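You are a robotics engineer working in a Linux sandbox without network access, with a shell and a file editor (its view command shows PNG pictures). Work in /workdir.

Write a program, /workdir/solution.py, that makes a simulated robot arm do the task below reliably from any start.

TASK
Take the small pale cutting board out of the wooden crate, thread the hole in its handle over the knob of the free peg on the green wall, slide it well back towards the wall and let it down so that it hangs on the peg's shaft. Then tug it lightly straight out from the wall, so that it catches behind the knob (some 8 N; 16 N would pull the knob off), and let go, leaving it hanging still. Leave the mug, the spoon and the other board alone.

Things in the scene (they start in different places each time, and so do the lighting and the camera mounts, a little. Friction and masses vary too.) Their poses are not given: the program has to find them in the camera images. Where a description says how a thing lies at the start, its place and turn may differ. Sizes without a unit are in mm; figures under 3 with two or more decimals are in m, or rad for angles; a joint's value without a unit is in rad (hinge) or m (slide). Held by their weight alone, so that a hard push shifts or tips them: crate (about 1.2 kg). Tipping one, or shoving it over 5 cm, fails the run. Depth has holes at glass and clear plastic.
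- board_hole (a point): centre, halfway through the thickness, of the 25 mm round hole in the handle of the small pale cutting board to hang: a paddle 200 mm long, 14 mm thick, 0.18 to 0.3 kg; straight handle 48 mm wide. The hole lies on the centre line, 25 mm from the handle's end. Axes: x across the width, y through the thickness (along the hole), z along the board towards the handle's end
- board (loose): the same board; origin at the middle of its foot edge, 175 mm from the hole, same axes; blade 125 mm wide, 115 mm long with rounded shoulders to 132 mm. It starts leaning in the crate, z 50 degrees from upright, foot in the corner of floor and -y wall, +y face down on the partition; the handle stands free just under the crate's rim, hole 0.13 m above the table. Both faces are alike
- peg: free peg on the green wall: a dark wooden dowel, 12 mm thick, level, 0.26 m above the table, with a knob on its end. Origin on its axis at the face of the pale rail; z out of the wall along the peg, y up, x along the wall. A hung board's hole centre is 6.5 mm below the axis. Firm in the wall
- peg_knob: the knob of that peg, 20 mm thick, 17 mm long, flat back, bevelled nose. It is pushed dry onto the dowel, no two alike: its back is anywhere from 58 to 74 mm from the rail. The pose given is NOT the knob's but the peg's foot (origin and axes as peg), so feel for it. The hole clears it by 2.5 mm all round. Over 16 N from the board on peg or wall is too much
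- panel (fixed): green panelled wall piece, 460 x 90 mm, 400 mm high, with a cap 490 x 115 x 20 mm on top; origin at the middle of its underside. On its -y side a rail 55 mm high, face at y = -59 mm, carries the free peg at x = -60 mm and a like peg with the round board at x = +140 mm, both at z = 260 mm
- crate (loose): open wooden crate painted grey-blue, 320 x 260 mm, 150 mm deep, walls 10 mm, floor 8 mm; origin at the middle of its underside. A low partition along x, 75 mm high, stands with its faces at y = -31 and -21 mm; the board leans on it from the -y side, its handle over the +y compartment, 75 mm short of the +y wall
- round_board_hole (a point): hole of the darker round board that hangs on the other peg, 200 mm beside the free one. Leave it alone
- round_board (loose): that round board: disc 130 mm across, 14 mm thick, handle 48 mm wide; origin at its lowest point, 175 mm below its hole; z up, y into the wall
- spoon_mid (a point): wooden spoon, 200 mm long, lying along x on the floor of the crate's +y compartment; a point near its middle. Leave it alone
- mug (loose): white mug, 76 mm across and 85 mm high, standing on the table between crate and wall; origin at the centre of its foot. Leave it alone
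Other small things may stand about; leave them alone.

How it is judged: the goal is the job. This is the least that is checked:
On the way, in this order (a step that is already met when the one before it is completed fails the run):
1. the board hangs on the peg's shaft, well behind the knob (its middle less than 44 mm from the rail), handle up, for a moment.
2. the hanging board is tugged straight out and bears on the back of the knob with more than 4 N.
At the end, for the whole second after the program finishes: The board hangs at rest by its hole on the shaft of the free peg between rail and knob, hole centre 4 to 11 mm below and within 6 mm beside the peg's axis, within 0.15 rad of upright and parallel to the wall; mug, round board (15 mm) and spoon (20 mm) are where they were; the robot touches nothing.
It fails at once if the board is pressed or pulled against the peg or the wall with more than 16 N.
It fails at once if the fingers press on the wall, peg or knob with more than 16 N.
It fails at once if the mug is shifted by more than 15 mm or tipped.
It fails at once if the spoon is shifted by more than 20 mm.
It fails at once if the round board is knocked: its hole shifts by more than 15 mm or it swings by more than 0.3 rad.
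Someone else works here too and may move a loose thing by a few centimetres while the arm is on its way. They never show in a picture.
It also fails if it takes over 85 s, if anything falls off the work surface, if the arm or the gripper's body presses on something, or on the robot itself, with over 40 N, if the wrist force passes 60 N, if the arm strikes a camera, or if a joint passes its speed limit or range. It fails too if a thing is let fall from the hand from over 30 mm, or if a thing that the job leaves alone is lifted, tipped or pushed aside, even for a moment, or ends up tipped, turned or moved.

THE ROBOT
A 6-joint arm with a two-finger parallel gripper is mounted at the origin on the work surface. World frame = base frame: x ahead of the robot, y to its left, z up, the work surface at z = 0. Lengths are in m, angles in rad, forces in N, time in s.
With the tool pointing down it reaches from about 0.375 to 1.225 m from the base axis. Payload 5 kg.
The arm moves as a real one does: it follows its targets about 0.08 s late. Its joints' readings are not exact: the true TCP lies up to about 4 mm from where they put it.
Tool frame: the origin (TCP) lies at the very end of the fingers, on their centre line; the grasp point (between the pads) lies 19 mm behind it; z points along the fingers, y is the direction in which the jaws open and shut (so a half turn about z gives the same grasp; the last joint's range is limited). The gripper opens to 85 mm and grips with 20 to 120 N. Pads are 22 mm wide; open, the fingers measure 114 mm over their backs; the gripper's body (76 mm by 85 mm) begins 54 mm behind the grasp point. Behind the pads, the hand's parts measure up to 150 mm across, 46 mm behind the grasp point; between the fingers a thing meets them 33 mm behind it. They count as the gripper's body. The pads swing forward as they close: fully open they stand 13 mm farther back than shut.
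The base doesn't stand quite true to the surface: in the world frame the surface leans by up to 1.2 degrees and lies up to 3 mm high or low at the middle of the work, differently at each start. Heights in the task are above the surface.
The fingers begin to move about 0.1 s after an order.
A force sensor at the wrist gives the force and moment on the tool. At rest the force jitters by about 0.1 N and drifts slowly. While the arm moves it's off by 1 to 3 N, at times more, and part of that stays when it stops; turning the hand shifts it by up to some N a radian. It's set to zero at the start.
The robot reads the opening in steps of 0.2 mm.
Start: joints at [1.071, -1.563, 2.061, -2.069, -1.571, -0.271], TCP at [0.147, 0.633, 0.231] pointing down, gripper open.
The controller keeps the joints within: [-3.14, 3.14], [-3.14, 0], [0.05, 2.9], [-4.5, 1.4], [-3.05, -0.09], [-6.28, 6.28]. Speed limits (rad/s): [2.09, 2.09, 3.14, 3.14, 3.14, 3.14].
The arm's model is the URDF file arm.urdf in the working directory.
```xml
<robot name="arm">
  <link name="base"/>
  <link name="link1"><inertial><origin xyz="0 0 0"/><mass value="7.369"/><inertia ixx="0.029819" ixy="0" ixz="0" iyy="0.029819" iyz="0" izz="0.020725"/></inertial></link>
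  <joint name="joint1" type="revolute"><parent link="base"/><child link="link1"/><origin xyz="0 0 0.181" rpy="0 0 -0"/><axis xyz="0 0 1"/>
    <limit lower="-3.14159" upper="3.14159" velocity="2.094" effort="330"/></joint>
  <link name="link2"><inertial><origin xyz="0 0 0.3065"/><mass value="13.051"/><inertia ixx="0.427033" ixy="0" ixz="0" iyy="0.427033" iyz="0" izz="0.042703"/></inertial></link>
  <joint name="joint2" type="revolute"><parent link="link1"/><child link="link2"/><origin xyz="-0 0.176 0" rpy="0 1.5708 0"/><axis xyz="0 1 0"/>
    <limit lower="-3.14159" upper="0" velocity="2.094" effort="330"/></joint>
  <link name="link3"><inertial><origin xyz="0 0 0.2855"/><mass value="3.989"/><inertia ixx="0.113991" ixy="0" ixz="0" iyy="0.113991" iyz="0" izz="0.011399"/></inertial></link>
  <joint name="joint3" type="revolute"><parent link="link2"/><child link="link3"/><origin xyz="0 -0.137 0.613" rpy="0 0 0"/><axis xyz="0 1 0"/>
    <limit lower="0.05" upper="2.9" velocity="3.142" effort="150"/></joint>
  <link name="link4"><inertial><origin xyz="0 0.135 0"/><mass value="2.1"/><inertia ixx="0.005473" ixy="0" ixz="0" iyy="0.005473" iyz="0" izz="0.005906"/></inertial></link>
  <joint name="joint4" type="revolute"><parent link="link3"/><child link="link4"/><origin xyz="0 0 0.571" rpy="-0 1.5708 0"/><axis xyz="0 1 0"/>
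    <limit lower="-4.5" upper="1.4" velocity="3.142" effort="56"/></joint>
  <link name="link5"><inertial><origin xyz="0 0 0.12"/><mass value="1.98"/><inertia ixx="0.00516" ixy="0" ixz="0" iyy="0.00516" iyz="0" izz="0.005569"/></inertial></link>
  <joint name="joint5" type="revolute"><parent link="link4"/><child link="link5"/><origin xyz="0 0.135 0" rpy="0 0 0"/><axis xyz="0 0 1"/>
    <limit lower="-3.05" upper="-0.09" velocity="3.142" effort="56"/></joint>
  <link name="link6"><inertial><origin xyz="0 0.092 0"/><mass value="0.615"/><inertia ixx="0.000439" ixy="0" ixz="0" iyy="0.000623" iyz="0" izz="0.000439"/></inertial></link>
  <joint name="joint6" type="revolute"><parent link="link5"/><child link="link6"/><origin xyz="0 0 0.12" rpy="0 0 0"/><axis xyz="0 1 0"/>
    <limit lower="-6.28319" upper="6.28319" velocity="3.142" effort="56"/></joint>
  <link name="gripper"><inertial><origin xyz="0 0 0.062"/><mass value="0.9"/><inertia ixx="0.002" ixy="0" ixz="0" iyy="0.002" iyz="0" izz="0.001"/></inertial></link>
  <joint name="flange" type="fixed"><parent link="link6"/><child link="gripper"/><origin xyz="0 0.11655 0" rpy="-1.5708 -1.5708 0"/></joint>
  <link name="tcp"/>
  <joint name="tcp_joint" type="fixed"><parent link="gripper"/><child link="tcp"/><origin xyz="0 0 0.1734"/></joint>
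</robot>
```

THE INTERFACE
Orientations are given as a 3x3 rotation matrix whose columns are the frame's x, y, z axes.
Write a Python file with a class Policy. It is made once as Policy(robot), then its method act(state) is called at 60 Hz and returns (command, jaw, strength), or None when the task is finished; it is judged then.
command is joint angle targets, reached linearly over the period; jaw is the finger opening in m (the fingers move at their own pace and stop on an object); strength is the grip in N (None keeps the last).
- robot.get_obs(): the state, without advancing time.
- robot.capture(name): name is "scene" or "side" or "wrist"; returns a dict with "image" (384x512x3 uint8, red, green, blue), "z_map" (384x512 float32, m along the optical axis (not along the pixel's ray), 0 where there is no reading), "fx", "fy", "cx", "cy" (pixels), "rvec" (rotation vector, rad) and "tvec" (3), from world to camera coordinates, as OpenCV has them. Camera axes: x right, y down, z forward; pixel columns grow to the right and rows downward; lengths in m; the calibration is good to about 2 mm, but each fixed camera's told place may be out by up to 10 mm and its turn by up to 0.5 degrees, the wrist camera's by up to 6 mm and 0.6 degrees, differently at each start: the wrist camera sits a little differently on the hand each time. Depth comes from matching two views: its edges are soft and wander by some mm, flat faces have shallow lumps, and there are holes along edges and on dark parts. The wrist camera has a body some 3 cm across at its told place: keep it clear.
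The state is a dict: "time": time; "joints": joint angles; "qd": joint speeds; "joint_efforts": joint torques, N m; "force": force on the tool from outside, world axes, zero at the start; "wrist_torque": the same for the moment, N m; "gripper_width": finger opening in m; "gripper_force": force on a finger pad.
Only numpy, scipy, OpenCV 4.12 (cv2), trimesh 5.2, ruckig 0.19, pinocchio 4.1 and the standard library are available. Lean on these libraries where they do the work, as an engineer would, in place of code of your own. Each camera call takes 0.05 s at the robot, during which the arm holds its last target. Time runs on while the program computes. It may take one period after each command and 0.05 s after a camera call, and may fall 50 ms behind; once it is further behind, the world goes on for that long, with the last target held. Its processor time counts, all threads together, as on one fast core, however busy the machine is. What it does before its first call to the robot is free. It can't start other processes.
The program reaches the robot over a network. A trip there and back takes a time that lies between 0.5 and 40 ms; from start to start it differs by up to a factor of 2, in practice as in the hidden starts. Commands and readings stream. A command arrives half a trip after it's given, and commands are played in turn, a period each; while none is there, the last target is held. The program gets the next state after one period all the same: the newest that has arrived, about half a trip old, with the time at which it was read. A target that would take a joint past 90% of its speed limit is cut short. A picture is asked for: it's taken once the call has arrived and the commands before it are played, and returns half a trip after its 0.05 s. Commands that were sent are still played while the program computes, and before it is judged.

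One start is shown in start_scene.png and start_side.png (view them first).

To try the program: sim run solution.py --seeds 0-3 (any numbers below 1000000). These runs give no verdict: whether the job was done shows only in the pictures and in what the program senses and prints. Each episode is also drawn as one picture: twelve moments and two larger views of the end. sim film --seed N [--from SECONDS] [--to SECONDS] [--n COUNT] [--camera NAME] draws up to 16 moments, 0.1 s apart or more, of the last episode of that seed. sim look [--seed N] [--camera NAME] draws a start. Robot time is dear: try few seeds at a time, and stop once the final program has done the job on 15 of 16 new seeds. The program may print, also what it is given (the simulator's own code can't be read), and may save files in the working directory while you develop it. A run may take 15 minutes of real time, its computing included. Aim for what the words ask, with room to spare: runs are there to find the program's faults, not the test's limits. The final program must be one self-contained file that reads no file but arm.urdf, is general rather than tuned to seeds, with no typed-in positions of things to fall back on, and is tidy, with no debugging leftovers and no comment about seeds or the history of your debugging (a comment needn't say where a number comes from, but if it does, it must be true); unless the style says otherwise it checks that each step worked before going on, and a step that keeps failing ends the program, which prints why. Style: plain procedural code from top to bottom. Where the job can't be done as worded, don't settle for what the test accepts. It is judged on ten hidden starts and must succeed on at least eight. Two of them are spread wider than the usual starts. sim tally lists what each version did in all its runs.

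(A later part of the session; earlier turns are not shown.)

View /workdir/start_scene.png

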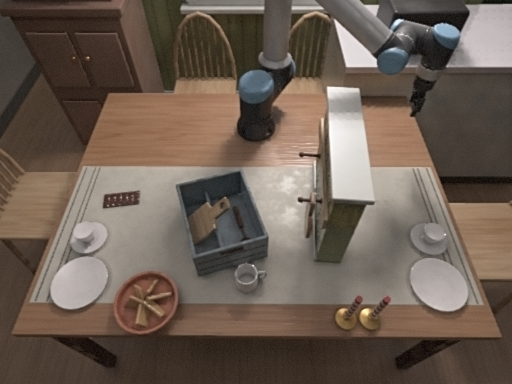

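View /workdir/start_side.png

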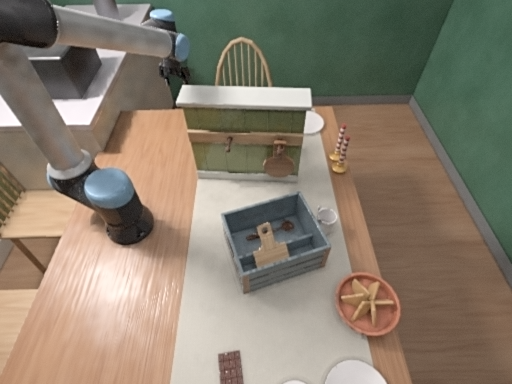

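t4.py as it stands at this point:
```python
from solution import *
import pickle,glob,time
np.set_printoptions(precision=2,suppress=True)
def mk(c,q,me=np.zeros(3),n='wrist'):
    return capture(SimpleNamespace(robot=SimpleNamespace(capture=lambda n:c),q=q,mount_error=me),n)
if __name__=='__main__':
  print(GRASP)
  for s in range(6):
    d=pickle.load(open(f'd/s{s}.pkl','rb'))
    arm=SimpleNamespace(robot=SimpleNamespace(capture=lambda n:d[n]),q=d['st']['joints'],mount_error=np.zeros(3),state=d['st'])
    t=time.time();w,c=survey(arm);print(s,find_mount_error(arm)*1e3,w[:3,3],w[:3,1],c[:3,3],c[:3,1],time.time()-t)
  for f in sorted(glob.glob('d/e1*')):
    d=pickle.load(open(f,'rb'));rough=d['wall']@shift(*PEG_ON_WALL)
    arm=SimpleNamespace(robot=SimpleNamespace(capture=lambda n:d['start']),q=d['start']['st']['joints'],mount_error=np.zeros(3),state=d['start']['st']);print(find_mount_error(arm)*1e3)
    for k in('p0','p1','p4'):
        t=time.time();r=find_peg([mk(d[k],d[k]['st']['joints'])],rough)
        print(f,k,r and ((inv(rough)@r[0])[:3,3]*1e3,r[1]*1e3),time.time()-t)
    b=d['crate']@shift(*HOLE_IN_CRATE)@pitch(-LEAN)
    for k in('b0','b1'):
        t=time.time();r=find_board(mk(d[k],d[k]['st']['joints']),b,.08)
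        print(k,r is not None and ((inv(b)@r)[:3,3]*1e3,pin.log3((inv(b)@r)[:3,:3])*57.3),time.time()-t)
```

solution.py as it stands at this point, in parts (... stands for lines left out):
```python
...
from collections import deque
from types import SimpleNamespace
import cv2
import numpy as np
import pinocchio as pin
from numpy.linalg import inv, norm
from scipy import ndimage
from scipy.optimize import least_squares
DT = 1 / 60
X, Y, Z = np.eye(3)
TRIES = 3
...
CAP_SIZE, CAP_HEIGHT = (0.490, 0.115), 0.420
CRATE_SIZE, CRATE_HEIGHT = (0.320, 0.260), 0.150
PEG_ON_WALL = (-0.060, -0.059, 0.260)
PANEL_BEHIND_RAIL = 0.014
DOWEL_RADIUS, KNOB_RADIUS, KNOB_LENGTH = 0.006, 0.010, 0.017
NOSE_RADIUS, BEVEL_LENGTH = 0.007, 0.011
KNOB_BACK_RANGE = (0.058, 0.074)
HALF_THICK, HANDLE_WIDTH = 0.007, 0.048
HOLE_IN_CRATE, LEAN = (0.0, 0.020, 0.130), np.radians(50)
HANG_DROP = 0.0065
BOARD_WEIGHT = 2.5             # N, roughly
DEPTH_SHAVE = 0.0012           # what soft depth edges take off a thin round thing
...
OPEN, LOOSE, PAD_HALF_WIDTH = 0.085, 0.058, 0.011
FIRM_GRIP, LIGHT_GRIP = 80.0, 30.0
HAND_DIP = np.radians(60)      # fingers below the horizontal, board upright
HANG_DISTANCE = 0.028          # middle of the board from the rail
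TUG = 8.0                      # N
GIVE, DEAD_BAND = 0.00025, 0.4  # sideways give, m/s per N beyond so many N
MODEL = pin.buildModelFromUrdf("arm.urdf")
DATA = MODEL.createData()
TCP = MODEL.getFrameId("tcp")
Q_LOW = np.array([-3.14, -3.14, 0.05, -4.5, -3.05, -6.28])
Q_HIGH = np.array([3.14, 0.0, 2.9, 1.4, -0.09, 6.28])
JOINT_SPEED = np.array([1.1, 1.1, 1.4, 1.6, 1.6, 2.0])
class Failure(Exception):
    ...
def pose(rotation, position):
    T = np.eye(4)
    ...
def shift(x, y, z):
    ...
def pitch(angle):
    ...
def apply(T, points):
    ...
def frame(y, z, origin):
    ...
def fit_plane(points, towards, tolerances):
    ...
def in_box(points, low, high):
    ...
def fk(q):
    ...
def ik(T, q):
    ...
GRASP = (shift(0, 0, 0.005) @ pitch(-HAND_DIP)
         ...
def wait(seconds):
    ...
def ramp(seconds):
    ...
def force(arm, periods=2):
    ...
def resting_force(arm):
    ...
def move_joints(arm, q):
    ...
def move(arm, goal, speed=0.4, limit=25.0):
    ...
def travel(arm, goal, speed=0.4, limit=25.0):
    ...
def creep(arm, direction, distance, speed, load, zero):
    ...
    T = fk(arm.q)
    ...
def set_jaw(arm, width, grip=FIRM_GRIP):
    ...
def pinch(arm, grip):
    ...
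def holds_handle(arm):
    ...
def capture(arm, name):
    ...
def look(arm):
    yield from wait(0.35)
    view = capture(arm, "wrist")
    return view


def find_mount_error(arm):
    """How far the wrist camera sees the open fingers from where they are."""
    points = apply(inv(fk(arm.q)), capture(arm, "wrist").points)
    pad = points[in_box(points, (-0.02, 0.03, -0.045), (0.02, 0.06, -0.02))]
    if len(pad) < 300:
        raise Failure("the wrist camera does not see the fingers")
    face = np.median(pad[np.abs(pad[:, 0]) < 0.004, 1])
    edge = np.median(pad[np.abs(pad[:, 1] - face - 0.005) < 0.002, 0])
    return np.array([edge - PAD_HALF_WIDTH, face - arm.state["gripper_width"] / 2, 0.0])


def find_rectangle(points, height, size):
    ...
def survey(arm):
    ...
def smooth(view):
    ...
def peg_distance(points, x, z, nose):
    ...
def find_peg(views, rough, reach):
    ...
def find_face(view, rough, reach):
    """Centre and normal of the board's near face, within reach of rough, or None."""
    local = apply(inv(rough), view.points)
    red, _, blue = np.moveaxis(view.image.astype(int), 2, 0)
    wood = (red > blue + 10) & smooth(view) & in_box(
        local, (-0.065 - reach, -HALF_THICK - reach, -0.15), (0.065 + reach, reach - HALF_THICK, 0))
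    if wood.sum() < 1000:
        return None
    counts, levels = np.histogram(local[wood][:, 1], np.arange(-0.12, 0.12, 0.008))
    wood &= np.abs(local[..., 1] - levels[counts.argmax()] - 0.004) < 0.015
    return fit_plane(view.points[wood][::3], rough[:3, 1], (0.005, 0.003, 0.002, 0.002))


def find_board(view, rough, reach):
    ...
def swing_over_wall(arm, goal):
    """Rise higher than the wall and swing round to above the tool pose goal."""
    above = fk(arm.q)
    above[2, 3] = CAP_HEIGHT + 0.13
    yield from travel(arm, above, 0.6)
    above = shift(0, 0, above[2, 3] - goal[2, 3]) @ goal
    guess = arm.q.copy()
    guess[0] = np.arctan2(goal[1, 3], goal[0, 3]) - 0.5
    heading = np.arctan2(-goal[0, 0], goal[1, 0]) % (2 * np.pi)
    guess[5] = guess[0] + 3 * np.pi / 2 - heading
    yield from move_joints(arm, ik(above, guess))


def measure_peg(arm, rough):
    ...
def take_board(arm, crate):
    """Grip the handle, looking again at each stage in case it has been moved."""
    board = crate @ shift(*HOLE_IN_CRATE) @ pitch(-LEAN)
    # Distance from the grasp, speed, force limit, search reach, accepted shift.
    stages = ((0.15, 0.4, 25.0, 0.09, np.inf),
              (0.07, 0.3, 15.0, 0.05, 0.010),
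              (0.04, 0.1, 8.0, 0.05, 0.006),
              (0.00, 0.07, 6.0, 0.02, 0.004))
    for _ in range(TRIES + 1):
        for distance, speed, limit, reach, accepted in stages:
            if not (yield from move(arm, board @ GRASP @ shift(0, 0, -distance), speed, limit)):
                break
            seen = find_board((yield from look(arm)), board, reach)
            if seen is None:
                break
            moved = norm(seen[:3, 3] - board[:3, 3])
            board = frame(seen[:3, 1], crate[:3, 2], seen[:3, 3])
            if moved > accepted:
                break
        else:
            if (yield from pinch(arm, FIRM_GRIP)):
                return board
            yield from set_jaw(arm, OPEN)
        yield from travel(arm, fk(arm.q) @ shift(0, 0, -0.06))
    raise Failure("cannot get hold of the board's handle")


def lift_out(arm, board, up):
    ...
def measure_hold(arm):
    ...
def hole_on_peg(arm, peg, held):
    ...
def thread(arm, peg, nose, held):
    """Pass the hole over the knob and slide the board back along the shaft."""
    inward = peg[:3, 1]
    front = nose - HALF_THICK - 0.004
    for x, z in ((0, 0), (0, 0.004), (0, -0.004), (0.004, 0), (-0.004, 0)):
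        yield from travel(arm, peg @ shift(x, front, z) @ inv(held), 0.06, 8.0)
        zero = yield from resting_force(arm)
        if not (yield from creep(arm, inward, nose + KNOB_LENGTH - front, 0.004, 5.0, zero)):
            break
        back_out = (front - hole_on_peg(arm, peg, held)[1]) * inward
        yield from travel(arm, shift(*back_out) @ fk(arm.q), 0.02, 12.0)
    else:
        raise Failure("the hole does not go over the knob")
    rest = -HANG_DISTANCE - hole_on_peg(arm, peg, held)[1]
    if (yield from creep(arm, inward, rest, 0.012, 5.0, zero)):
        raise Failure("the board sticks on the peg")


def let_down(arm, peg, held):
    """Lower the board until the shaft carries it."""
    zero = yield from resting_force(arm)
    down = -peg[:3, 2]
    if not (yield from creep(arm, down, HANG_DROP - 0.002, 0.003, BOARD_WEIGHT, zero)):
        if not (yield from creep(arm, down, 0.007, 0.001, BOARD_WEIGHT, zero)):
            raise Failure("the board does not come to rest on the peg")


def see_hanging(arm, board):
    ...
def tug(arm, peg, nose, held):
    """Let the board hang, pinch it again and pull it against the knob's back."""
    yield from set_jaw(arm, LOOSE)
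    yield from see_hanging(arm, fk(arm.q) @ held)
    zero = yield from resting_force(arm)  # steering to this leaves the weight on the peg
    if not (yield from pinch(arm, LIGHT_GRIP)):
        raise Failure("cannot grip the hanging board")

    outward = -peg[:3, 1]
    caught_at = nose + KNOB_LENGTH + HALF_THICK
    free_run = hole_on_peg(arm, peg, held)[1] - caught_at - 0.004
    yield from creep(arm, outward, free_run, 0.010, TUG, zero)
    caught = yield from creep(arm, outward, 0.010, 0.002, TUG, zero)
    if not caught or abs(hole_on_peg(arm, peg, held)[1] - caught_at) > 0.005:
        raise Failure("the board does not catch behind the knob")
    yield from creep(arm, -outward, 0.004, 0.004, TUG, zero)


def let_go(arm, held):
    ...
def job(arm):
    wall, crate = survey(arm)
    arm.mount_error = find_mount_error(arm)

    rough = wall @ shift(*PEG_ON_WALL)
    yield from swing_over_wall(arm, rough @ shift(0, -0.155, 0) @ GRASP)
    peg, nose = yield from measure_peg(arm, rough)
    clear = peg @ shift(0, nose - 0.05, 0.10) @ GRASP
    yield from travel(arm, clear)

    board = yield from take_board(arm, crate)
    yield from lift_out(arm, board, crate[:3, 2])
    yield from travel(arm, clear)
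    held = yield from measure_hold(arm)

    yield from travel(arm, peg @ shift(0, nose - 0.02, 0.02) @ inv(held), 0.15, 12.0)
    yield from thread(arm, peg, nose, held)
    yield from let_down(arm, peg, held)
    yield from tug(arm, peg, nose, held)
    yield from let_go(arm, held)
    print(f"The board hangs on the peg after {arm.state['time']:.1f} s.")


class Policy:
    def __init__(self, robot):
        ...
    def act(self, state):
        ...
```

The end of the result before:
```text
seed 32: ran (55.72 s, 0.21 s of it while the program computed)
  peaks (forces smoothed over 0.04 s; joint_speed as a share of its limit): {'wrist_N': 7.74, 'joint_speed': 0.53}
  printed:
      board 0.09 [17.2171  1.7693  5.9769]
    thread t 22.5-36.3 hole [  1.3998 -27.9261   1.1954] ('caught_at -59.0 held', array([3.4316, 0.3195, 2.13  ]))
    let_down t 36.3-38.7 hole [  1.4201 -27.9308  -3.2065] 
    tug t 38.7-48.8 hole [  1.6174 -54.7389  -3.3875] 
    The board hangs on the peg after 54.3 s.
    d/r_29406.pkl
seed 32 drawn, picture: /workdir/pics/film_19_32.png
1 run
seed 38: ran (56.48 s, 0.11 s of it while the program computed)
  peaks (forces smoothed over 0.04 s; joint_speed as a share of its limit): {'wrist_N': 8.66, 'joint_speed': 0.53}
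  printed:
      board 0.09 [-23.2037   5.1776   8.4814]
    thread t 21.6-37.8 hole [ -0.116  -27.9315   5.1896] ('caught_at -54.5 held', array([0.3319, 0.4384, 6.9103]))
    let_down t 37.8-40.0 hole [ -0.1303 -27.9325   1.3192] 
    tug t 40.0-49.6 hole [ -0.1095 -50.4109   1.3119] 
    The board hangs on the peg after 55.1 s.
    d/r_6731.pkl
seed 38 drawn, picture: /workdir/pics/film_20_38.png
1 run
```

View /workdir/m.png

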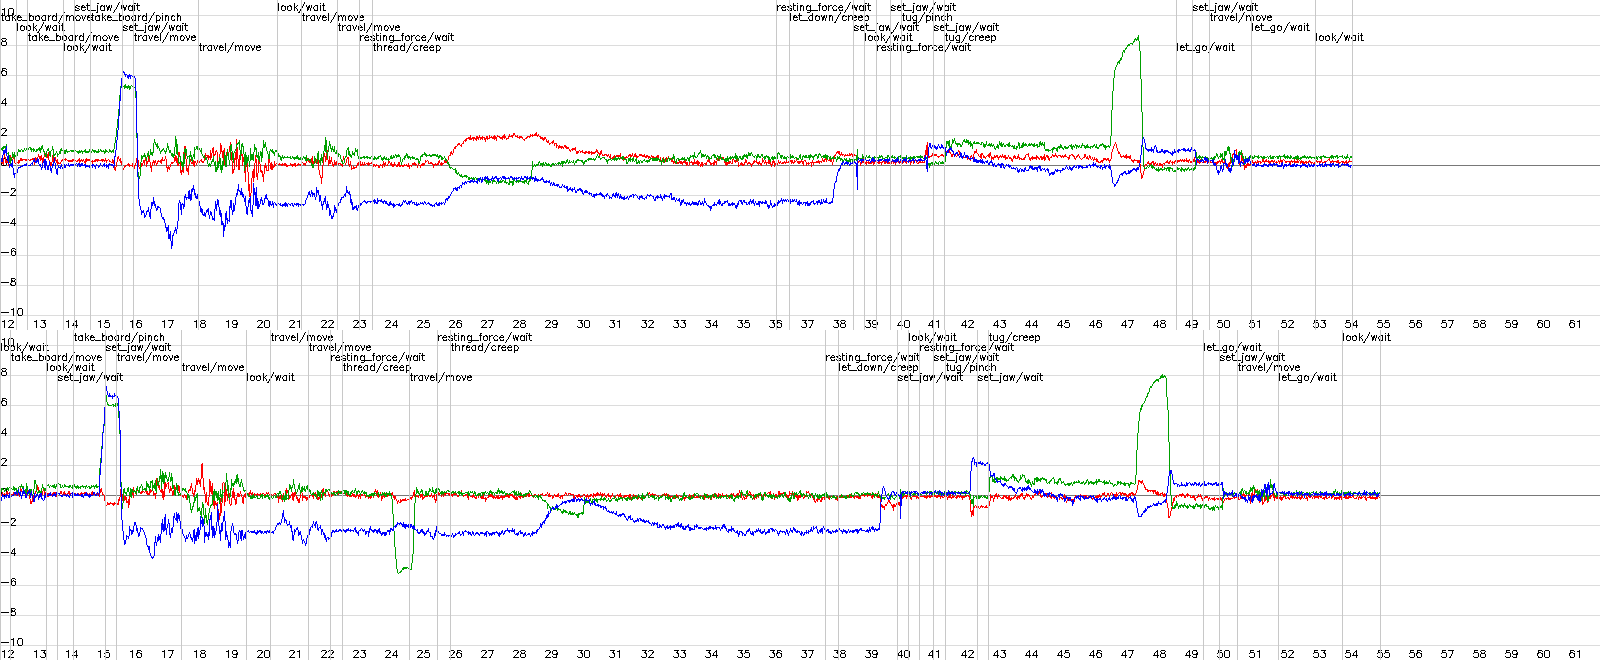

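```bash
cd /workdir; python3 - <<'E'
s=open('solution.py').read()
def rep(a,b):
    global s
    assert s.count(a)==1,a
    s=s.replace(a,b)
rep('''            if moved > accepted:
                break
''','''            if moved > accepted:
                print(f"The board has moved by {1000 * moved:.0f} mm.")
                break
''')
rep('''            yield from set_jaw(arm, OPEN)
        yield from travel''','''            yield from set_jaw(arm, OPEN)
        print("Backing off from the handle.")
        yield from travel''')
rep('''        back_out = (front''','''        print("The board has met the knob; backing off.")
        back_out = (front''')
rep('''            raise Failure("the board does not come to rest on the peg")
''','''            raise Failure("the board does not come to rest on the peg")
    _, y, z = 1000 * hole_on_peg(arm, peg, held)
    print(f"Hung {-y:.1f} mm from the rail, hole {-z:.1f} mm below the peg's axis.")
''')
rep('''    yield from creep(arm, -outward''','''    print(f"Tugged with {(zero - force(arm, 6)) @ outward:.1f} N.")
    yield from creep(arm, -outward''')
rep('''print(f"The board hangs on the peg after''','''print(f"The board hangs still after''')
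rep('''    view = capture(arm, "wrist")
    return view''','''    return capture(arm, "wrist")''')
rep('''    guess = arm.q.copy()
''','''    guess = arm.q.copy()  # base and last joint as they would be, hand pointing down
''')
rep('''    pad = points[in_box''','''    # The camera sees the +y pad's gripping face and the narrow side next to it.
    pad = points[in_box''')
rep('''    edge = np.median(pad[np.abs(pad[:, 1] - face - 0.005) < 0.002, 0])
    return np.array([edge - PAD_HALF_WIDTH, face - arm.state["gripper_width"] / 2, 0.0])''','''    side = np.median(pad[np.abs(pad[:, 1] - face - 0.005) < 0.002, 0])
    error = np.array([side - PAD_HALF_WIDTH, face - arm.state["gripper_width"] / 2, 0.0])
    if not norm(error) < 0.012:
        raise Failure("the wrist camera sees the fingers in the wrong place")
    return error''')
rep('''    """Centre and normal of the board's near face''','''    """Centre and inward normal of the board's near face''')
open('solution.py','w').write(s)
E
cat solution.py; cat > t8.py <<'E'
from t4 import *
import glob
for f in sorted(glob.glob('d/r_*'))+sorted(glob.glob('d/e1*')):
    d=pickle.load(open(f,'rb'))
    ims=[d['b0'],d['b1']] if isinstance(d,dict) else [x[1] for x in d[0][6:]]
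    for c in ims[:2]+ims[-1:]:
        im=c['image'].astype(int);print(f,np.percentile((im[...,0]-im[...,2])[60:110,290:340],[5,50]),np.percentile((im[...,0]-im[...,2])[100:200,20:100],[50,95]))
E
python3 t8.py
```

```text
"""Take the cutting board out of the crate and hang it on the free peg.

The wall, crate and peg frames all have x along the wall, y towards or into it
and z up. The board's frame sits in the centre of its hole and has these same
axes once it hangs. The handle is gripped across its width, level with the
hole, so a pull along the peg does not twist the grip and the knob passes under
the hand. Knob and hole are measured by the wrist camera with the hand turned
the same way, so that the errors of camera mount and arm cancel.

Every step is a generator that yields once per control period.
"""
from collections import deque
from types import SimpleNamespace

import cv2
import numpy as np
import pinocchio as pin
from numpy.linalg import inv, norm
from scipy import ndimage
from scipy.optimize import least_squares

DT = 1 / 60
X, Y, Z = np.eye(3)
TRIES = 3

# The things, m and rad.
CAP_SIZE, CAP_HEIGHT = (0.490, 0.115), 0.420
CRATE_SIZE, CRATE_HEIGHT = (0.320, 0.260), 0.150
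PEG_ON_WALL = (-0.060, -0.059, 0.260)
PANEL_BEHIND_RAIL = 0.014
DOWEL_RADIUS, KNOB_RADIUS, KNOB_LENGTH = 0.006, 0.010, 0.017
NOSE_RADIUS, BEVEL_LENGTH = 0.007, 0.011
KNOB_BACK_RANGE = (0.058, 0.074)
HALF_THICK, HANDLE_WIDTH = 0.007, 0.048
HOLE_IN_CRATE, LEAN = (0.0, 0.020, 0.130), np.radians(50)
HANG_DROP = 0.0065
BOARD_WEIGHT = 2.5             # N, roughly
DEPTH_SHAVE = 0.0012           # what soft depth edges take off a thin round thing

# The hand and the way the job is done.
OPEN, LOOSE, PAD_HALF_WIDTH = 0.085, 0.058, 0.011
FIRM_GRIP, LIGHT_GRIP = 80.0, 30.0
HAND_DIP = np.radians(60)      # fingers below the horizontal, board upright
HANG_DISTANCE = 0.028          # middle of the board from the rail
TUG = 8.0                      # N
GIVE, DEAD_BAND = 0.00025, 0.4  # sideways give, m/s per N beyond so many N

MODEL = pin.buildModelFromUrdf("arm.urdf")
DATA = MODEL.createData()
TCP = MODEL.getFrameId("tcp")
Q_LOW = np.array([-3.14, -3.14, 0.05, -4.5, -3.05, -6.28])
Q_HIGH = np.array([3.14, 0.0, 2.9, 1.4, -0.09, 6.28])
JOINT_SPEED = np.array([1.1, 1.1, 1.4, 1.6, 1.6, 2.0])


class Failure(Exception):
    """A step went wrong in a way that the program cannot put right."""


# ---------------------------------------------------------------- geometry

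def pose(rotation, position):
    T = np.eye(4)
    T[:3, :3], T[:3, 3] = rotation, position
    return T


def shift(x, y, z):
    return pose(np.eye(3), (x, y, z))


def pitch(angle):
    return pose(pin.exp3(angle * X), (0, 0, 0))


def apply(T, points):
    return points @ T[:3, :3].T + T[:3, 3]


def frame(y, z, origin):
    """The frame with this y axis whose z axis is as near to z as it can be."""
    y = y / norm(y)
    x = np.cross(y, z) / norm(np.cross(y, z))
    return pose(np.column_stack([x, y, np.cross(x, y)]), origin)


def fit_plane(points, towards, tolerances):
    """Centre and normal of a plane, refitted to ever closer points."""
    near = points
    for tolerance in tolerances:
        if len(near) < 50:
            raise Failure("too few depth readings on a flat face")
        centre = near.mean(axis=0)
        normal = np.linalg.eigh(np.cov(near.T))[1][:, 0]
        near = points[np.abs((points - centre) @ normal) < tolerance]
    return centre, normal * np.sign(normal @ towards)


def in_box(points, low, high):
    return np.all((points > low) & (points < high), axis=-1)


def fk(q):
    pin.framesForwardKinematics(MODEL, DATA, q)
    return DATA.oMf[TCP].homogeneous.copy()


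def ik(T, q):
    q = q.copy()
    for _ in range(100):
        now = fk(q)
        error = np.r_[T[:3, 3] - now[:3, 3], pin.log3(T[:3, :3] @ now[:3, :3].T)]
        if np.abs(error).max() < 1e-6:
            if np.any(q < Q_LOW + 0.02) or np.any(q > Q_HIGH - 0.02):
                break
            return q
        J = pin.computeFrameJacobian(MODEL, DATA, q, TCP, pin.LOCAL_WORLD_ALIGNED)
        step = np.linalg.solve(J.T @ J + 1e-6 * np.eye(6), J.T @ error)
        q += step * min(1.0, 0.3 / np.abs(step).max())
    raise Failure(f"the arm cannot reach {T[:3, 3].round(3)}")


# The tool in the board's frame; the camera is on the side away from the wall.
GRASP = (shift(0, 0, 0.005) @ pitch(-HAND_DIP)
         @ pose(np.column_stack([-Z, -X, Y]), 0.018 * Y))


# ------------------------------------------------------------------ motion

def wait(seconds):
    for _ in range(round(seconds / DT)):
        yield


def ramp(seconds):
    """Minimum-jerk progress from 0 to 1; its peak rate is 1.875 / seconds."""
    s = np.linspace(0, 1, int(max(seconds, 0.3) / DT) + 1)[1:]
    return s**3 * (10 - 15 * s + 6 * s**2)


def force(arm, periods=2):
    return np.mean(list(arm.forces)[-periods:], axis=0)


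def resting_force(arm):
    yield from wait(0.4)
    return force(arm, 12)


def move_joints(arm, q):
    start = arm.q
    for s in ramp(1.875 * np.max(np.abs(q - start) / JOINT_SPEED)):
        arm.q = start + s * (q - start)
        yield


def move(arm, goal, speed=0.4, limit=25.0):
    """Move straight to a tool pose; stop if the force changes by over limit."""
    start, zero = fk(arm.q), force(arm, 6)
    way = goal[:3, 3] - start[:3, 3]
    turn = pin.log3(goal[:3, :3] @ start[:3, :3].T)
    seconds = max(1.875 * norm(way) / speed, 1.875 * norm(turn) / 1.0, np.sqrt(5 * norm(way)))
    for s in ramp(seconds):
        if norm(force(arm) - zero) > limit:
            arm.q = np.array(arm.state["joints"])
            return False
        arm.q = ik(pose(pin.exp3(s * turn) @ start[:3, :3], start[:3, 3] + s * way), arm.q)
        yield
    return True


def travel(arm, goal, speed=0.4, limit=25.0):
    """A move through what should be free space."""
    if not (yield from move(arm, goal, speed, limit)):
        raise Failure(f"met something on the way to {goal[:3, 3].round(3)}")


def creep(arm, direction, distance, speed, load, zero):
    """Feel along direction, slowing to a stop as the resistance reaches load
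    and giving way to side forces. True if it ends bearing on something."""
    T = fk(arm.q)
    start, bearing = T[:3, 3].copy(), 0.0
    for _ in range(int((2 * distance / speed + 3) / DT)):
        felt = force(arm) - zero
        resistance = -felt @ direction
        bearing += DT * (resistance > 0.9 * load)
        if bearing > 0.4:
            return True
        if (T[:3, 3] - start) @ direction >= distance:
            return False
        side = felt + resistance * direction
        side *= max(0.0, 1 - DEAD_BAND / (norm(side) + 1e-9))
        pace = np.clip(1 - resistance / load, -1, 1) * max(0.0, 1 - norm(side) / 4)
        T[:3, 3] += DT * (pace * speed * direction + GIVE * side)
        arm.q = ik(T, arm.q)
        yield
    return True


def set_jaw(arm, width, grip=FIRM_GRIP):
    """Order an opening and wait until the fingers stand still."""
    arm.jaw, arm.grip = width, grip
    yield from wait(0.25)
    for _ in range(20):
        before = arm.state["gripper_width"]
        yield from wait(0.1)
        if abs(arm.state["gripper_width"] - before) < 0.0003:
            break


def pinch(arm, grip):
    """Close on the handle, the last millimetres gently. True if it is held."""
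    yield from set_jaw(arm, LOOSE, grip)
    for width in np.linspace(LOOSE, HANDLE_WIDTH - 0.004, round(1.0 / DT)):
        arm.jaw = width
        yield
    yield from set_jaw(arm, 0.0, grip)
    return holds_handle(arm)


def holds_handle(arm):
    return (abs(arm.state["gripper_width"] - HANDLE_WIDTH) < 0.004
            and arm.state["gripper_force"] > 5)


# -------------------------------------------------------------- perception

def capture(arm, name):
    """A picture with the camera's pose and a world point (or NaN) per pixel."""
    shot = arm.robot.capture(name)
    rotation = cv2.Rodrigues(np.asarray(shot["rvec"], float))[0]
    camera = inv(pose(rotation, np.ravel(shot["tvec"])))
    if name == "wrist":
        camera[:3, 3] -= fk(arm.q)[:3, :3] @ arm.mount_error
    depth = np.where(shot["z_map"] > 0, shot["z_map"], np.nan)
    v, u = np.indices(depth.shape)
    rays = np.dstack([(u - shot["cx"]) / shot["fx"], (v - shot["cy"]) / shot["fy"], np.ones(u.shape)])
    rays = rays @ camera[:3, :3].T
    return SimpleNamespace(image=shot["image"], depth=depth, eye=camera[:3, 3], rays=rays,
                           points=camera[:3, 3] + rays * depth[..., None])


def look(arm):
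    yield from wait(0.35)
    return capture(arm, "wrist")


def find_mount_error(arm):
    """How far the wrist camera sees the open fingers from where they are."""
    points = apply(inv(fk(arm.q)), capture(arm, "wrist").points)
    # The camera sees the +y pad's gripping face and the narrow side next to it.
    pad = points[in_box(points, (-0.02, 0.03, -0.045), (0.02, 0.06, -0.02))]
    if len(pad) < 300:
        raise Failure("the wrist camera does not see the fingers")
    face = np.median(pad[np.abs(pad[:, 0]) < 0.004, 1])
    side = np.median(pad[np.abs(pad[:, 1] - face - 0.005) < 0.002, 0])
    error = np.array([side - PAD_HALF_WIDTH, face - arm.state["gripper_width"] / 2, 0.0])
    if not norm(error) < 0.012:
        raise Failure("the wrist camera sees the fingers in the wrong place")
    return error


def find_rectangle(points, height, size):
    """The frame under the rectangle of this size at this height, x along it."""
    flat = points[np.abs(points[:, 2] - height) < 0.018, :2]
    if len(flat) == 0:
        return None
    cells = tuple(((flat - flat.min(axis=0)) / 0.005).astype(int).T)
    grid = np.zeros(np.max(cells, axis=1) + 1, np.uint8)
    grid[cells] = 1
    labels = cv2.connectedComponents(cv2.dilate(grid, np.ones((5, 5))))[1][cells]
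    best, least = None, 0.07
    for label in np.flatnonzero(np.bincount(labels) > 150):
        centre, sides, angle = cv2.minAreaRect(flat[labels == label].astype(np.float32))
        angle = np.radians(angle + 90 * (sides[0] < sides[1]))
        misfit = abs(max(sides) - size[0]) + abs(min(sides) - size[1])
        if misfit < least:
            best, least = pose(pin.exp3(angle * Z), (*centre, 0)), misfit
    return best


def survey(arm):
    """Rough frames of the wall and the crate, from the fixed cameras."""
    found = {}
    for camera in ("scene", "side") * TRIES:
        points = capture(arm, camera).points
        points = points[in_box(points, (0.0, -0.8, -0.05), (1.15, 0.8, 0.5))]
        low = points[in_box(points, (0.2, -0.6, -0.04), (0.9, 0.6, 0.04))]
        centre, up = fit_plane(low[::5], Z, (0.02, 0.008, 0.005, 0.004))
        table = frame(np.cross(up, X), up, centre)
        points = apply(inv(table), points)
        table[2, 3] = 0  # the base stands truer to the table than the camera does
        for name, height, size in (("wall", CAP_HEIGHT, CAP_SIZE),
                                   ("crate", CRATE_HEIGHT - 0.005, CRATE_SIZE)):
            rectangle = find_rectangle(points, height, size)
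            if rectangle is not None:
                found.setdefault(name, table @ rectangle)
        if len(found) == 2:
            across = found["wall"][:3, 3] - found["crate"][:3, 3]
            return [frame(T[:3, 1] * np.sign(T[:3, 1] @ across), T[:3, 2], T[:3, 3])
                    for T in (found["wall"], found["crate"])]
    raise Failure("cannot find the " + ("crate" if "wall" in found else "wall"))


def smooth(view):
    """The pixels that are not on a soft depth edge."""
    depth = cv2.medianBlur(np.nan_to_num(view.depth).astype(np.float32), 3)
    steps = cv2.morphologyEx(depth, cv2.MORPH_GRADIENT, np.ones((5, 5)))
    return (steps < 0.008) & np.isfinite(view.depth)


def peg_distance(points, x, z, nose):
    """Signed distance to a peg along y through (x, z) that ends at y = nose."""
    radius = np.hypot(points[:, 0] - x, points[:, 2] - z)
    along = points[:, 1] - nose
    slope = (KNOB_RADIUS - NOSE_RADIUS) / BEVEL_LENGTH
    bevel = (radius - NOSE_RADIUS - slope * along) / np.hypot(1, slope)
    knob = np.max([radius - KNOB_RADIUS, -along, along - KNOB_LENGTH, bevel], axis=0)
    return np.minimum(knob, np.maximum(radius - DOWEL_RADIUS, -along))


def find_peg(views, rough, reach):
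    """The peg's frame and the y of the knob's nose in it, or None."""
    points = np.concatenate([view.points[smooth(view)] for view in views])
    local = apply(inv(rough), points)
    panel = points[in_box(local, (-0.14, -0.02, -0.19), (0.10, 0.05, -0.045))]
    centre, inward = fit_plane(panel[::4], rough[:3, 1], (0.006, 0.003, 0.003))
    peg = frame(inward, rough[:3, 2], rough[:3, 3])
    peg = peg @ shift(0, apply(inv(peg), centre)[1] - PANEL_BEHIND_RAIL, 0)

    local = apply(inv(peg), points)
    local = local[in_box(local, (-reach, -0.10, -reach), (reach, -0.010, reach))]
    if len(local) < 200:
        return None
    x, _, z = np.median(local, axis=0)
    guess = (x, z - 0.005, np.percentile(local[:, 1], 3))
    fit = least_squares(lambda p: peg_distance(local, *p) + DEPTH_SHAVE, guess,
                        loss="cauchy", f_scale=0.001, x_scale=0.001)
    x, z, nose = fit.x
    back = -nose - KNOB_LENGTH
    if (np.median(np.abs(fit.fun)) > 0.0015
            or not KNOB_BACK_RANGE[0] - 0.004 < back < KNOB_BACK_RANGE[1] + 0.004):
        return None
    return peg @ shift(x, 0, z), nose


def find_face(view, rough, reach):
    """Centre and inward normal of the board's near face, within reach of rough, or None."""
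    local = apply(inv(rough), view.points)
    red, _, blue = np.moveaxis(view.image.astype(int), 2, 0)
    wood = (red > blue + 10) & smooth(view) & in_box(
        local, (-0.065 - reach, -HALF_THICK - reach, -0.15), (0.065 + reach, reach - HALF_THICK, 0))
    if wood.sum() < 1000:
        return None
    counts, levels = np.histogram(local[wood][:, 1], np.arange(-0.12, 0.12, 0.008))
    wood &= np.abs(local[..., 1] - levels[counts.argmax()] - 0.004) < 0.015
    return fit_plane(view.points[wood][::3], rough[:3, 1], (0.005, 0.003, 0.002, 0.002))


def find_board(view, rough, reach):
    """The board's frame, within reach of rough and with z near its z, or None."""
    face = find_face(view, rough, reach)
    if face is None:
        return None
    centre, normal = face
    behind = (view.points - centre) @ normal
    on_face = view.points[np.abs(behind) < 0.004]
    to_middle = ((centre - view.eye) @ normal + HALF_THICK) / (view.rays @ normal)
    middle = view.eye + view.rays * to_middle[..., None]

    # The patch that is seen through the hole is symmetric about the hole's centre.
    labels = ndimage.label((behind > 0.025) | np.isnan(behind))[0]
    for label in np.flatnonzero(np.bincount(labels.ravel()) > 40)[1:]:
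        patch = middle[labels == label]
        board = frame(normal, rough[:3, 2], patch.mean(axis=0))
        if (norm(board[:3, 3] - rough[:3, 3]) > 1.5 * reach
                or not 0.012 < np.ptp(patch @ board[:3, 0]) < 0.028):
            continue
        local = apply(inv(board), on_face)
        if all(in_box(local, (-0.02, -1, low), (0.02, 1, low + 0.01)).sum() > 40
               for low in (-0.035, 0.012)):
            return board
    return None


# ------------------------------------------------------------------- steps

def swing_over_wall(arm, goal):
    """Rise higher than the wall and swing round to above the tool pose goal."""
    above = fk(arm.q)
    above[2, 3] = CAP_HEIGHT + 0.13
    yield from travel(arm, above, 0.6)
    above = shift(0, 0, above[2, 3] - goal[2, 3]) @ goal
    guess = arm.q.copy()  # base and last joint as they would be, hand pointing down
    guess[0] = np.arctan2(goal[1, 3], goal[0, 3]) - 0.5
    heading = np.arctan2(-goal[0, 0], goal[1, 0]) % (2 * np.pi)
    guess[5] = guess[0] + 3 * np.pi / 2 - heading
    yield from move_joints(arm, ik(above, guess))


def measure_peg(arm, rough):
    """Look at the peg from afar, then closely with the hand as it will thread."""
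    for attempt in range(TRIES):
        yield from travel(arm, rough @ shift(0, -0.155, 0.035 + 0.015 * attempt) @ GRASP)
        found = find_peg([(yield from look(arm))], rough, 0.04)
        if found is None:
            continue
        peg, nose = found
        views = []
        for x, y, z in ((0.0, -0.045, 0.025), (0.012, -0.030, 0.010), (0.0, -0.025, 0.025)):
            yield from travel(arm, peg @ shift(x, nose + y, z) @ GRASP)
            views.append((yield from look(arm)))
        found = find_peg(views, peg, 0.02)
        if found is None:
            continue
        peg, nose = found
        local = apply(inv(peg), views[0].points[smooth(views[0])])
        if in_box(local, (-0.064, nose - 0.02, -0.182), (0.064, -0.02, -0.04)).sum() > 100:
            raise Failure("something stands where the board would hang")
        return peg, nose
    raise Failure("cannot make out the free peg")


def take_board(arm, crate):
    """Grip the handle, looking again at each stage in case it has been moved."""
    board = crate @ shift(*HOLE_IN_CRATE) @ pitch(-LEAN)
    # Distance from the grasp, speed, force limit, search reach, accepted shift.
    stages = ((0.15, 0.4, 25.0, 0.09, np.inf),
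              (0.07, 0.3, 15.0, 0.05, 0.010),
              (0.04, 0.1, 8.0, 0.05, 0.006),
              (0.00, 0.07, 6.0, 0.02, 0.004))
    for _ in range(TRIES + 1):
        for distance, speed, limit, reach, accepted in stages:
            if not (yield from move(arm, board @ GRASP @ shift(0, 0, -distance), speed, limit)):
                break
            seen = find_board((yield from look(arm)), board, reach)
            if seen is None:
                break
            moved = norm(seen[:3, 3] - board[:3, 3])
            board = frame(seen[:3, 1], crate[:3, 2], seen[:3, 3])
            if moved > accepted:
                print(f"The board has moved by {1000 * moved:.0f} mm.")
                break
        else:
            if (yield from pinch(arm, FIRM_GRIP)):
                return board
            yield from set_jaw(arm, OPEN)
        print("Backing off from the handle.")
        yield from travel(arm, fk(arm.q) @ shift(0, 0, -0.06))
    raise Failure("cannot get hold of the board's handle")


def lift_out(arm, board, up):
    """Draw the foot away from the crate's wall, then lift it over the rim."""
    away = np.cross(up, board[:3, 0])
    for way, speed in ((0.015 * away + 0.03 * up, 0.08), (0.2 * up, 0.3)):
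        yield from travel(arm, shift(*way) @ fk(arm.q), speed, 20.0)
    if not holds_handle(arm):
        raise Failure("the board slipped out of the hand")


def measure_hold(arm):
    """The board's frame in the tool's; the pads square its x to the jaws."""
    tool = fk(arm.q)
    boards = []
    for _ in range(TRIES + 1):
        board = find_board((yield from look(arm)), tool @ inv(GRASP), 0.02)
        if board is not None:
            boards.append(board)
        if len(boards) == 2:
            _, normal, _, hole = np.mean(boards, axis=0)[:3].T
            return inv(tool) @ frame(normal, np.cross(normal, tool[:3, 1]), hole)
    raise Failure("cannot make out the hole of the board in the hand")


def hole_on_peg(arm, peg, held):
    """Where the hole of the held board is, in the peg's frame."""
    return (inv(peg) @ fk(arm.q) @ held)[:3, 3]


def thread(arm, peg, nose, held):
    """Pass the hole over the knob and slide the board back along the shaft."""
    inward = peg[:3, 1]
    front = nose - HALF_THICK - 0.004
    for x, z in ((0, 0), (0, 0.004), (0, -0.004), (0.004, 0), (-0.004, 0)):
        yield from travel(arm, peg @ shift(x, front, z) @ inv(held), 0.06, 8.0)
        zero = yield from resting_force(arm)
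        if not (yield from creep(arm, inward, nose + KNOB_LENGTH - front, 0.004, 5.0, zero)):
            break
        print("The board has met the knob; backing off.")
        back_out = (front - hole_on_peg(arm, peg, held)[1]) * inward
        yield from travel(arm, shift(*back_out) @ fk(arm.q), 0.02, 12.0)
    else:
        raise Failure("the hole does not go over the knob")
    rest = -HANG_DISTANCE - hole_on_peg(arm, peg, held)[1]
    if (yield from creep(arm, inward, rest, 0.012, 5.0, zero)):
        raise Failure("the board sticks on the peg")


def let_down(arm, peg, held):
    """Lower the board until the shaft carries it."""
    zero = yield from resting_force(arm)
    down = -peg[:3, 2]
    if not (yield from creep(arm, down, HANG_DROP - 0.002, 0.003, BOARD_WEIGHT, zero)):
        if not (yield from creep(arm, down, 0.007, 0.001, BOARD_WEIGHT, zero)):
            raise Failure("the board does not come to rest on the peg")
    _, y, z = 1000 * hole_on_peg(arm, peg, held)
    print(f"Hung {-y:.1f} mm from the rail, hole {-z:.1f} mm below the peg's axis.")


def see_hanging(arm, board):
    """The middle of the let-go board's face; it must hang where it was left."""
    face = find_face((yield from look(arm)), board, 0.012)
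    if face is None or face[1] @ board[:3, 1] < np.cos(0.1):
        raise Failure("the board does not hang upright on the peg")
    return face[0]


def tug(arm, peg, nose, held):
    """Let the board hang, pinch it again and pull it against the knob's back."""
    yield from set_jaw(arm, LOOSE)
    yield from see_hanging(arm, fk(arm.q) @ held)
    zero = yield from resting_force(arm)  # steering to this leaves the weight on the peg
    if not (yield from pinch(arm, LIGHT_GRIP)):
        raise Failure("cannot grip the hanging board")

    outward = -peg[:3, 1]
    caught_at = nose + KNOB_LENGTH + HALF_THICK
    free_run = hole_on_peg(arm, peg, held)[1] - caught_at - 0.004
    yield from creep(arm, outward, free_run, 0.010, TUG, zero)
    caught = yield from creep(arm, outward, 0.010, 0.002, TUG, zero)
    if not caught or abs(hole_on_peg(arm, peg, held)[1] - caught_at) > 0.005:
        raise Failure("the board does not catch behind the knob")
    print(f"Tugged with {(zero - force(arm, 6)) @ outward:.1f} N.")
    yield from creep(arm, -outward, 0.004, 0.004, TUG, zero)


def let_go(arm, held):
    """Open the hand, draw it back and watch the board come to rest."""
    board = fk(arm.q) @ held
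    yield from wait(0.5)
    yield from set_jaw(arm, OPEN, LIGHT_GRIP)
    yield from travel(arm, fk(arm.q) @ shift(0, 0, -0.07), 0.1, 12.0)
    yield from wait(2.0)
    sideways = []
    for _ in range(12):
        sideways.append((yield from see_hanging(arm, board)) @ board[:3, 0])
        if len(sideways) >= 3 and np.ptp(sideways[-3:]) < 0.001:
            return
    raise Failure("the board keeps swinging")


def job(arm):
    wall, crate = survey(arm)
    arm.mount_error = find_mount_error(arm)

    rough = wall @ shift(*PEG_ON_WALL)
    yield from swing_over_wall(arm, rough @ shift(0, -0.155, 0) @ GRASP)
    peg, nose = yield from measure_peg(arm, rough)
    clear = peg @ shift(0, nose - 0.05, 0.10) @ GRASP
    yield from travel(arm, clear)

    board = yield from take_board(arm, crate)
    yield from lift_out(arm, board, crate[:3, 2])
    yield from travel(arm, clear)
    held = yield from measure_hold(arm)

    yield from travel(arm, peg @ shift(0, nose - 0.02, 0.02) @ inv(held), 0.15, 12.0)
    yield from thread(arm, peg, nose, held)
    yield from let_down(arm, peg, held)
    yield from tug(arm, peg, nose, held)
    yield from let_go(arm, held)
    print(f"The board hangs still after {arm.state['time']:.1f} s.")


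class Policy:
    def __init__(self, robot):
        self.arm = SimpleNamespace(robot=robot, state=None, q=None, jaw=OPEN, grip=FIRM_GRIP,
                                   forces=deque(maxlen=30), mount_error=np.zeros(3))
        self.steps = job(self.arm)

    def act(self, state):
        arm = self.arm
        arm.state = state
        arm.forces.append(np.array(state["force"]))
        if arm.q is None:
            arm.q = np.array(state["joints"])
        try:
            next(self.steps)
        except StopIteration:
            return None
        except Failure as why:
            print(f"Stopped at {state['time']:.1f} s: {why}")
            return None
        return arm.q, arm.jaw, arm.grip
d/r_29406.pkl [-7. 62.] [-15.  -5.]
d/r_29406.pkl [66. 68.] [-17. -13.]
d/r_29406.pkl [50. 52.] [47. 72.]
d/r_6731.pkl [22. 43.] [-16.  15.]
d/r_6731.pkl [41. 55.] [-18. -11.]
d/r_6731.pkl [54. 56.] [51. 58.]
d/e1_391.pkl [43. 62.] [ 3. 16.]
d/e1_391.pkl [55. 66.] [-17. -13.]
d/e1_391.pkl [55. 66.] [-17. -13.]
d/e1_569.pkl [42. 54.] [-13.  54.]
d/e1_569.pkl [54. 62.] [-16. -12.]
d/e1_569.pkl [54. 62.] [-16. -12.]
d/e1_623.pkl [34. 47.] [16. 18.]
d/e1_623.pkl [48. 52.] [-16. -11.]
d/e1_623.pkl [48. 52.] [-16. -11.]
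```

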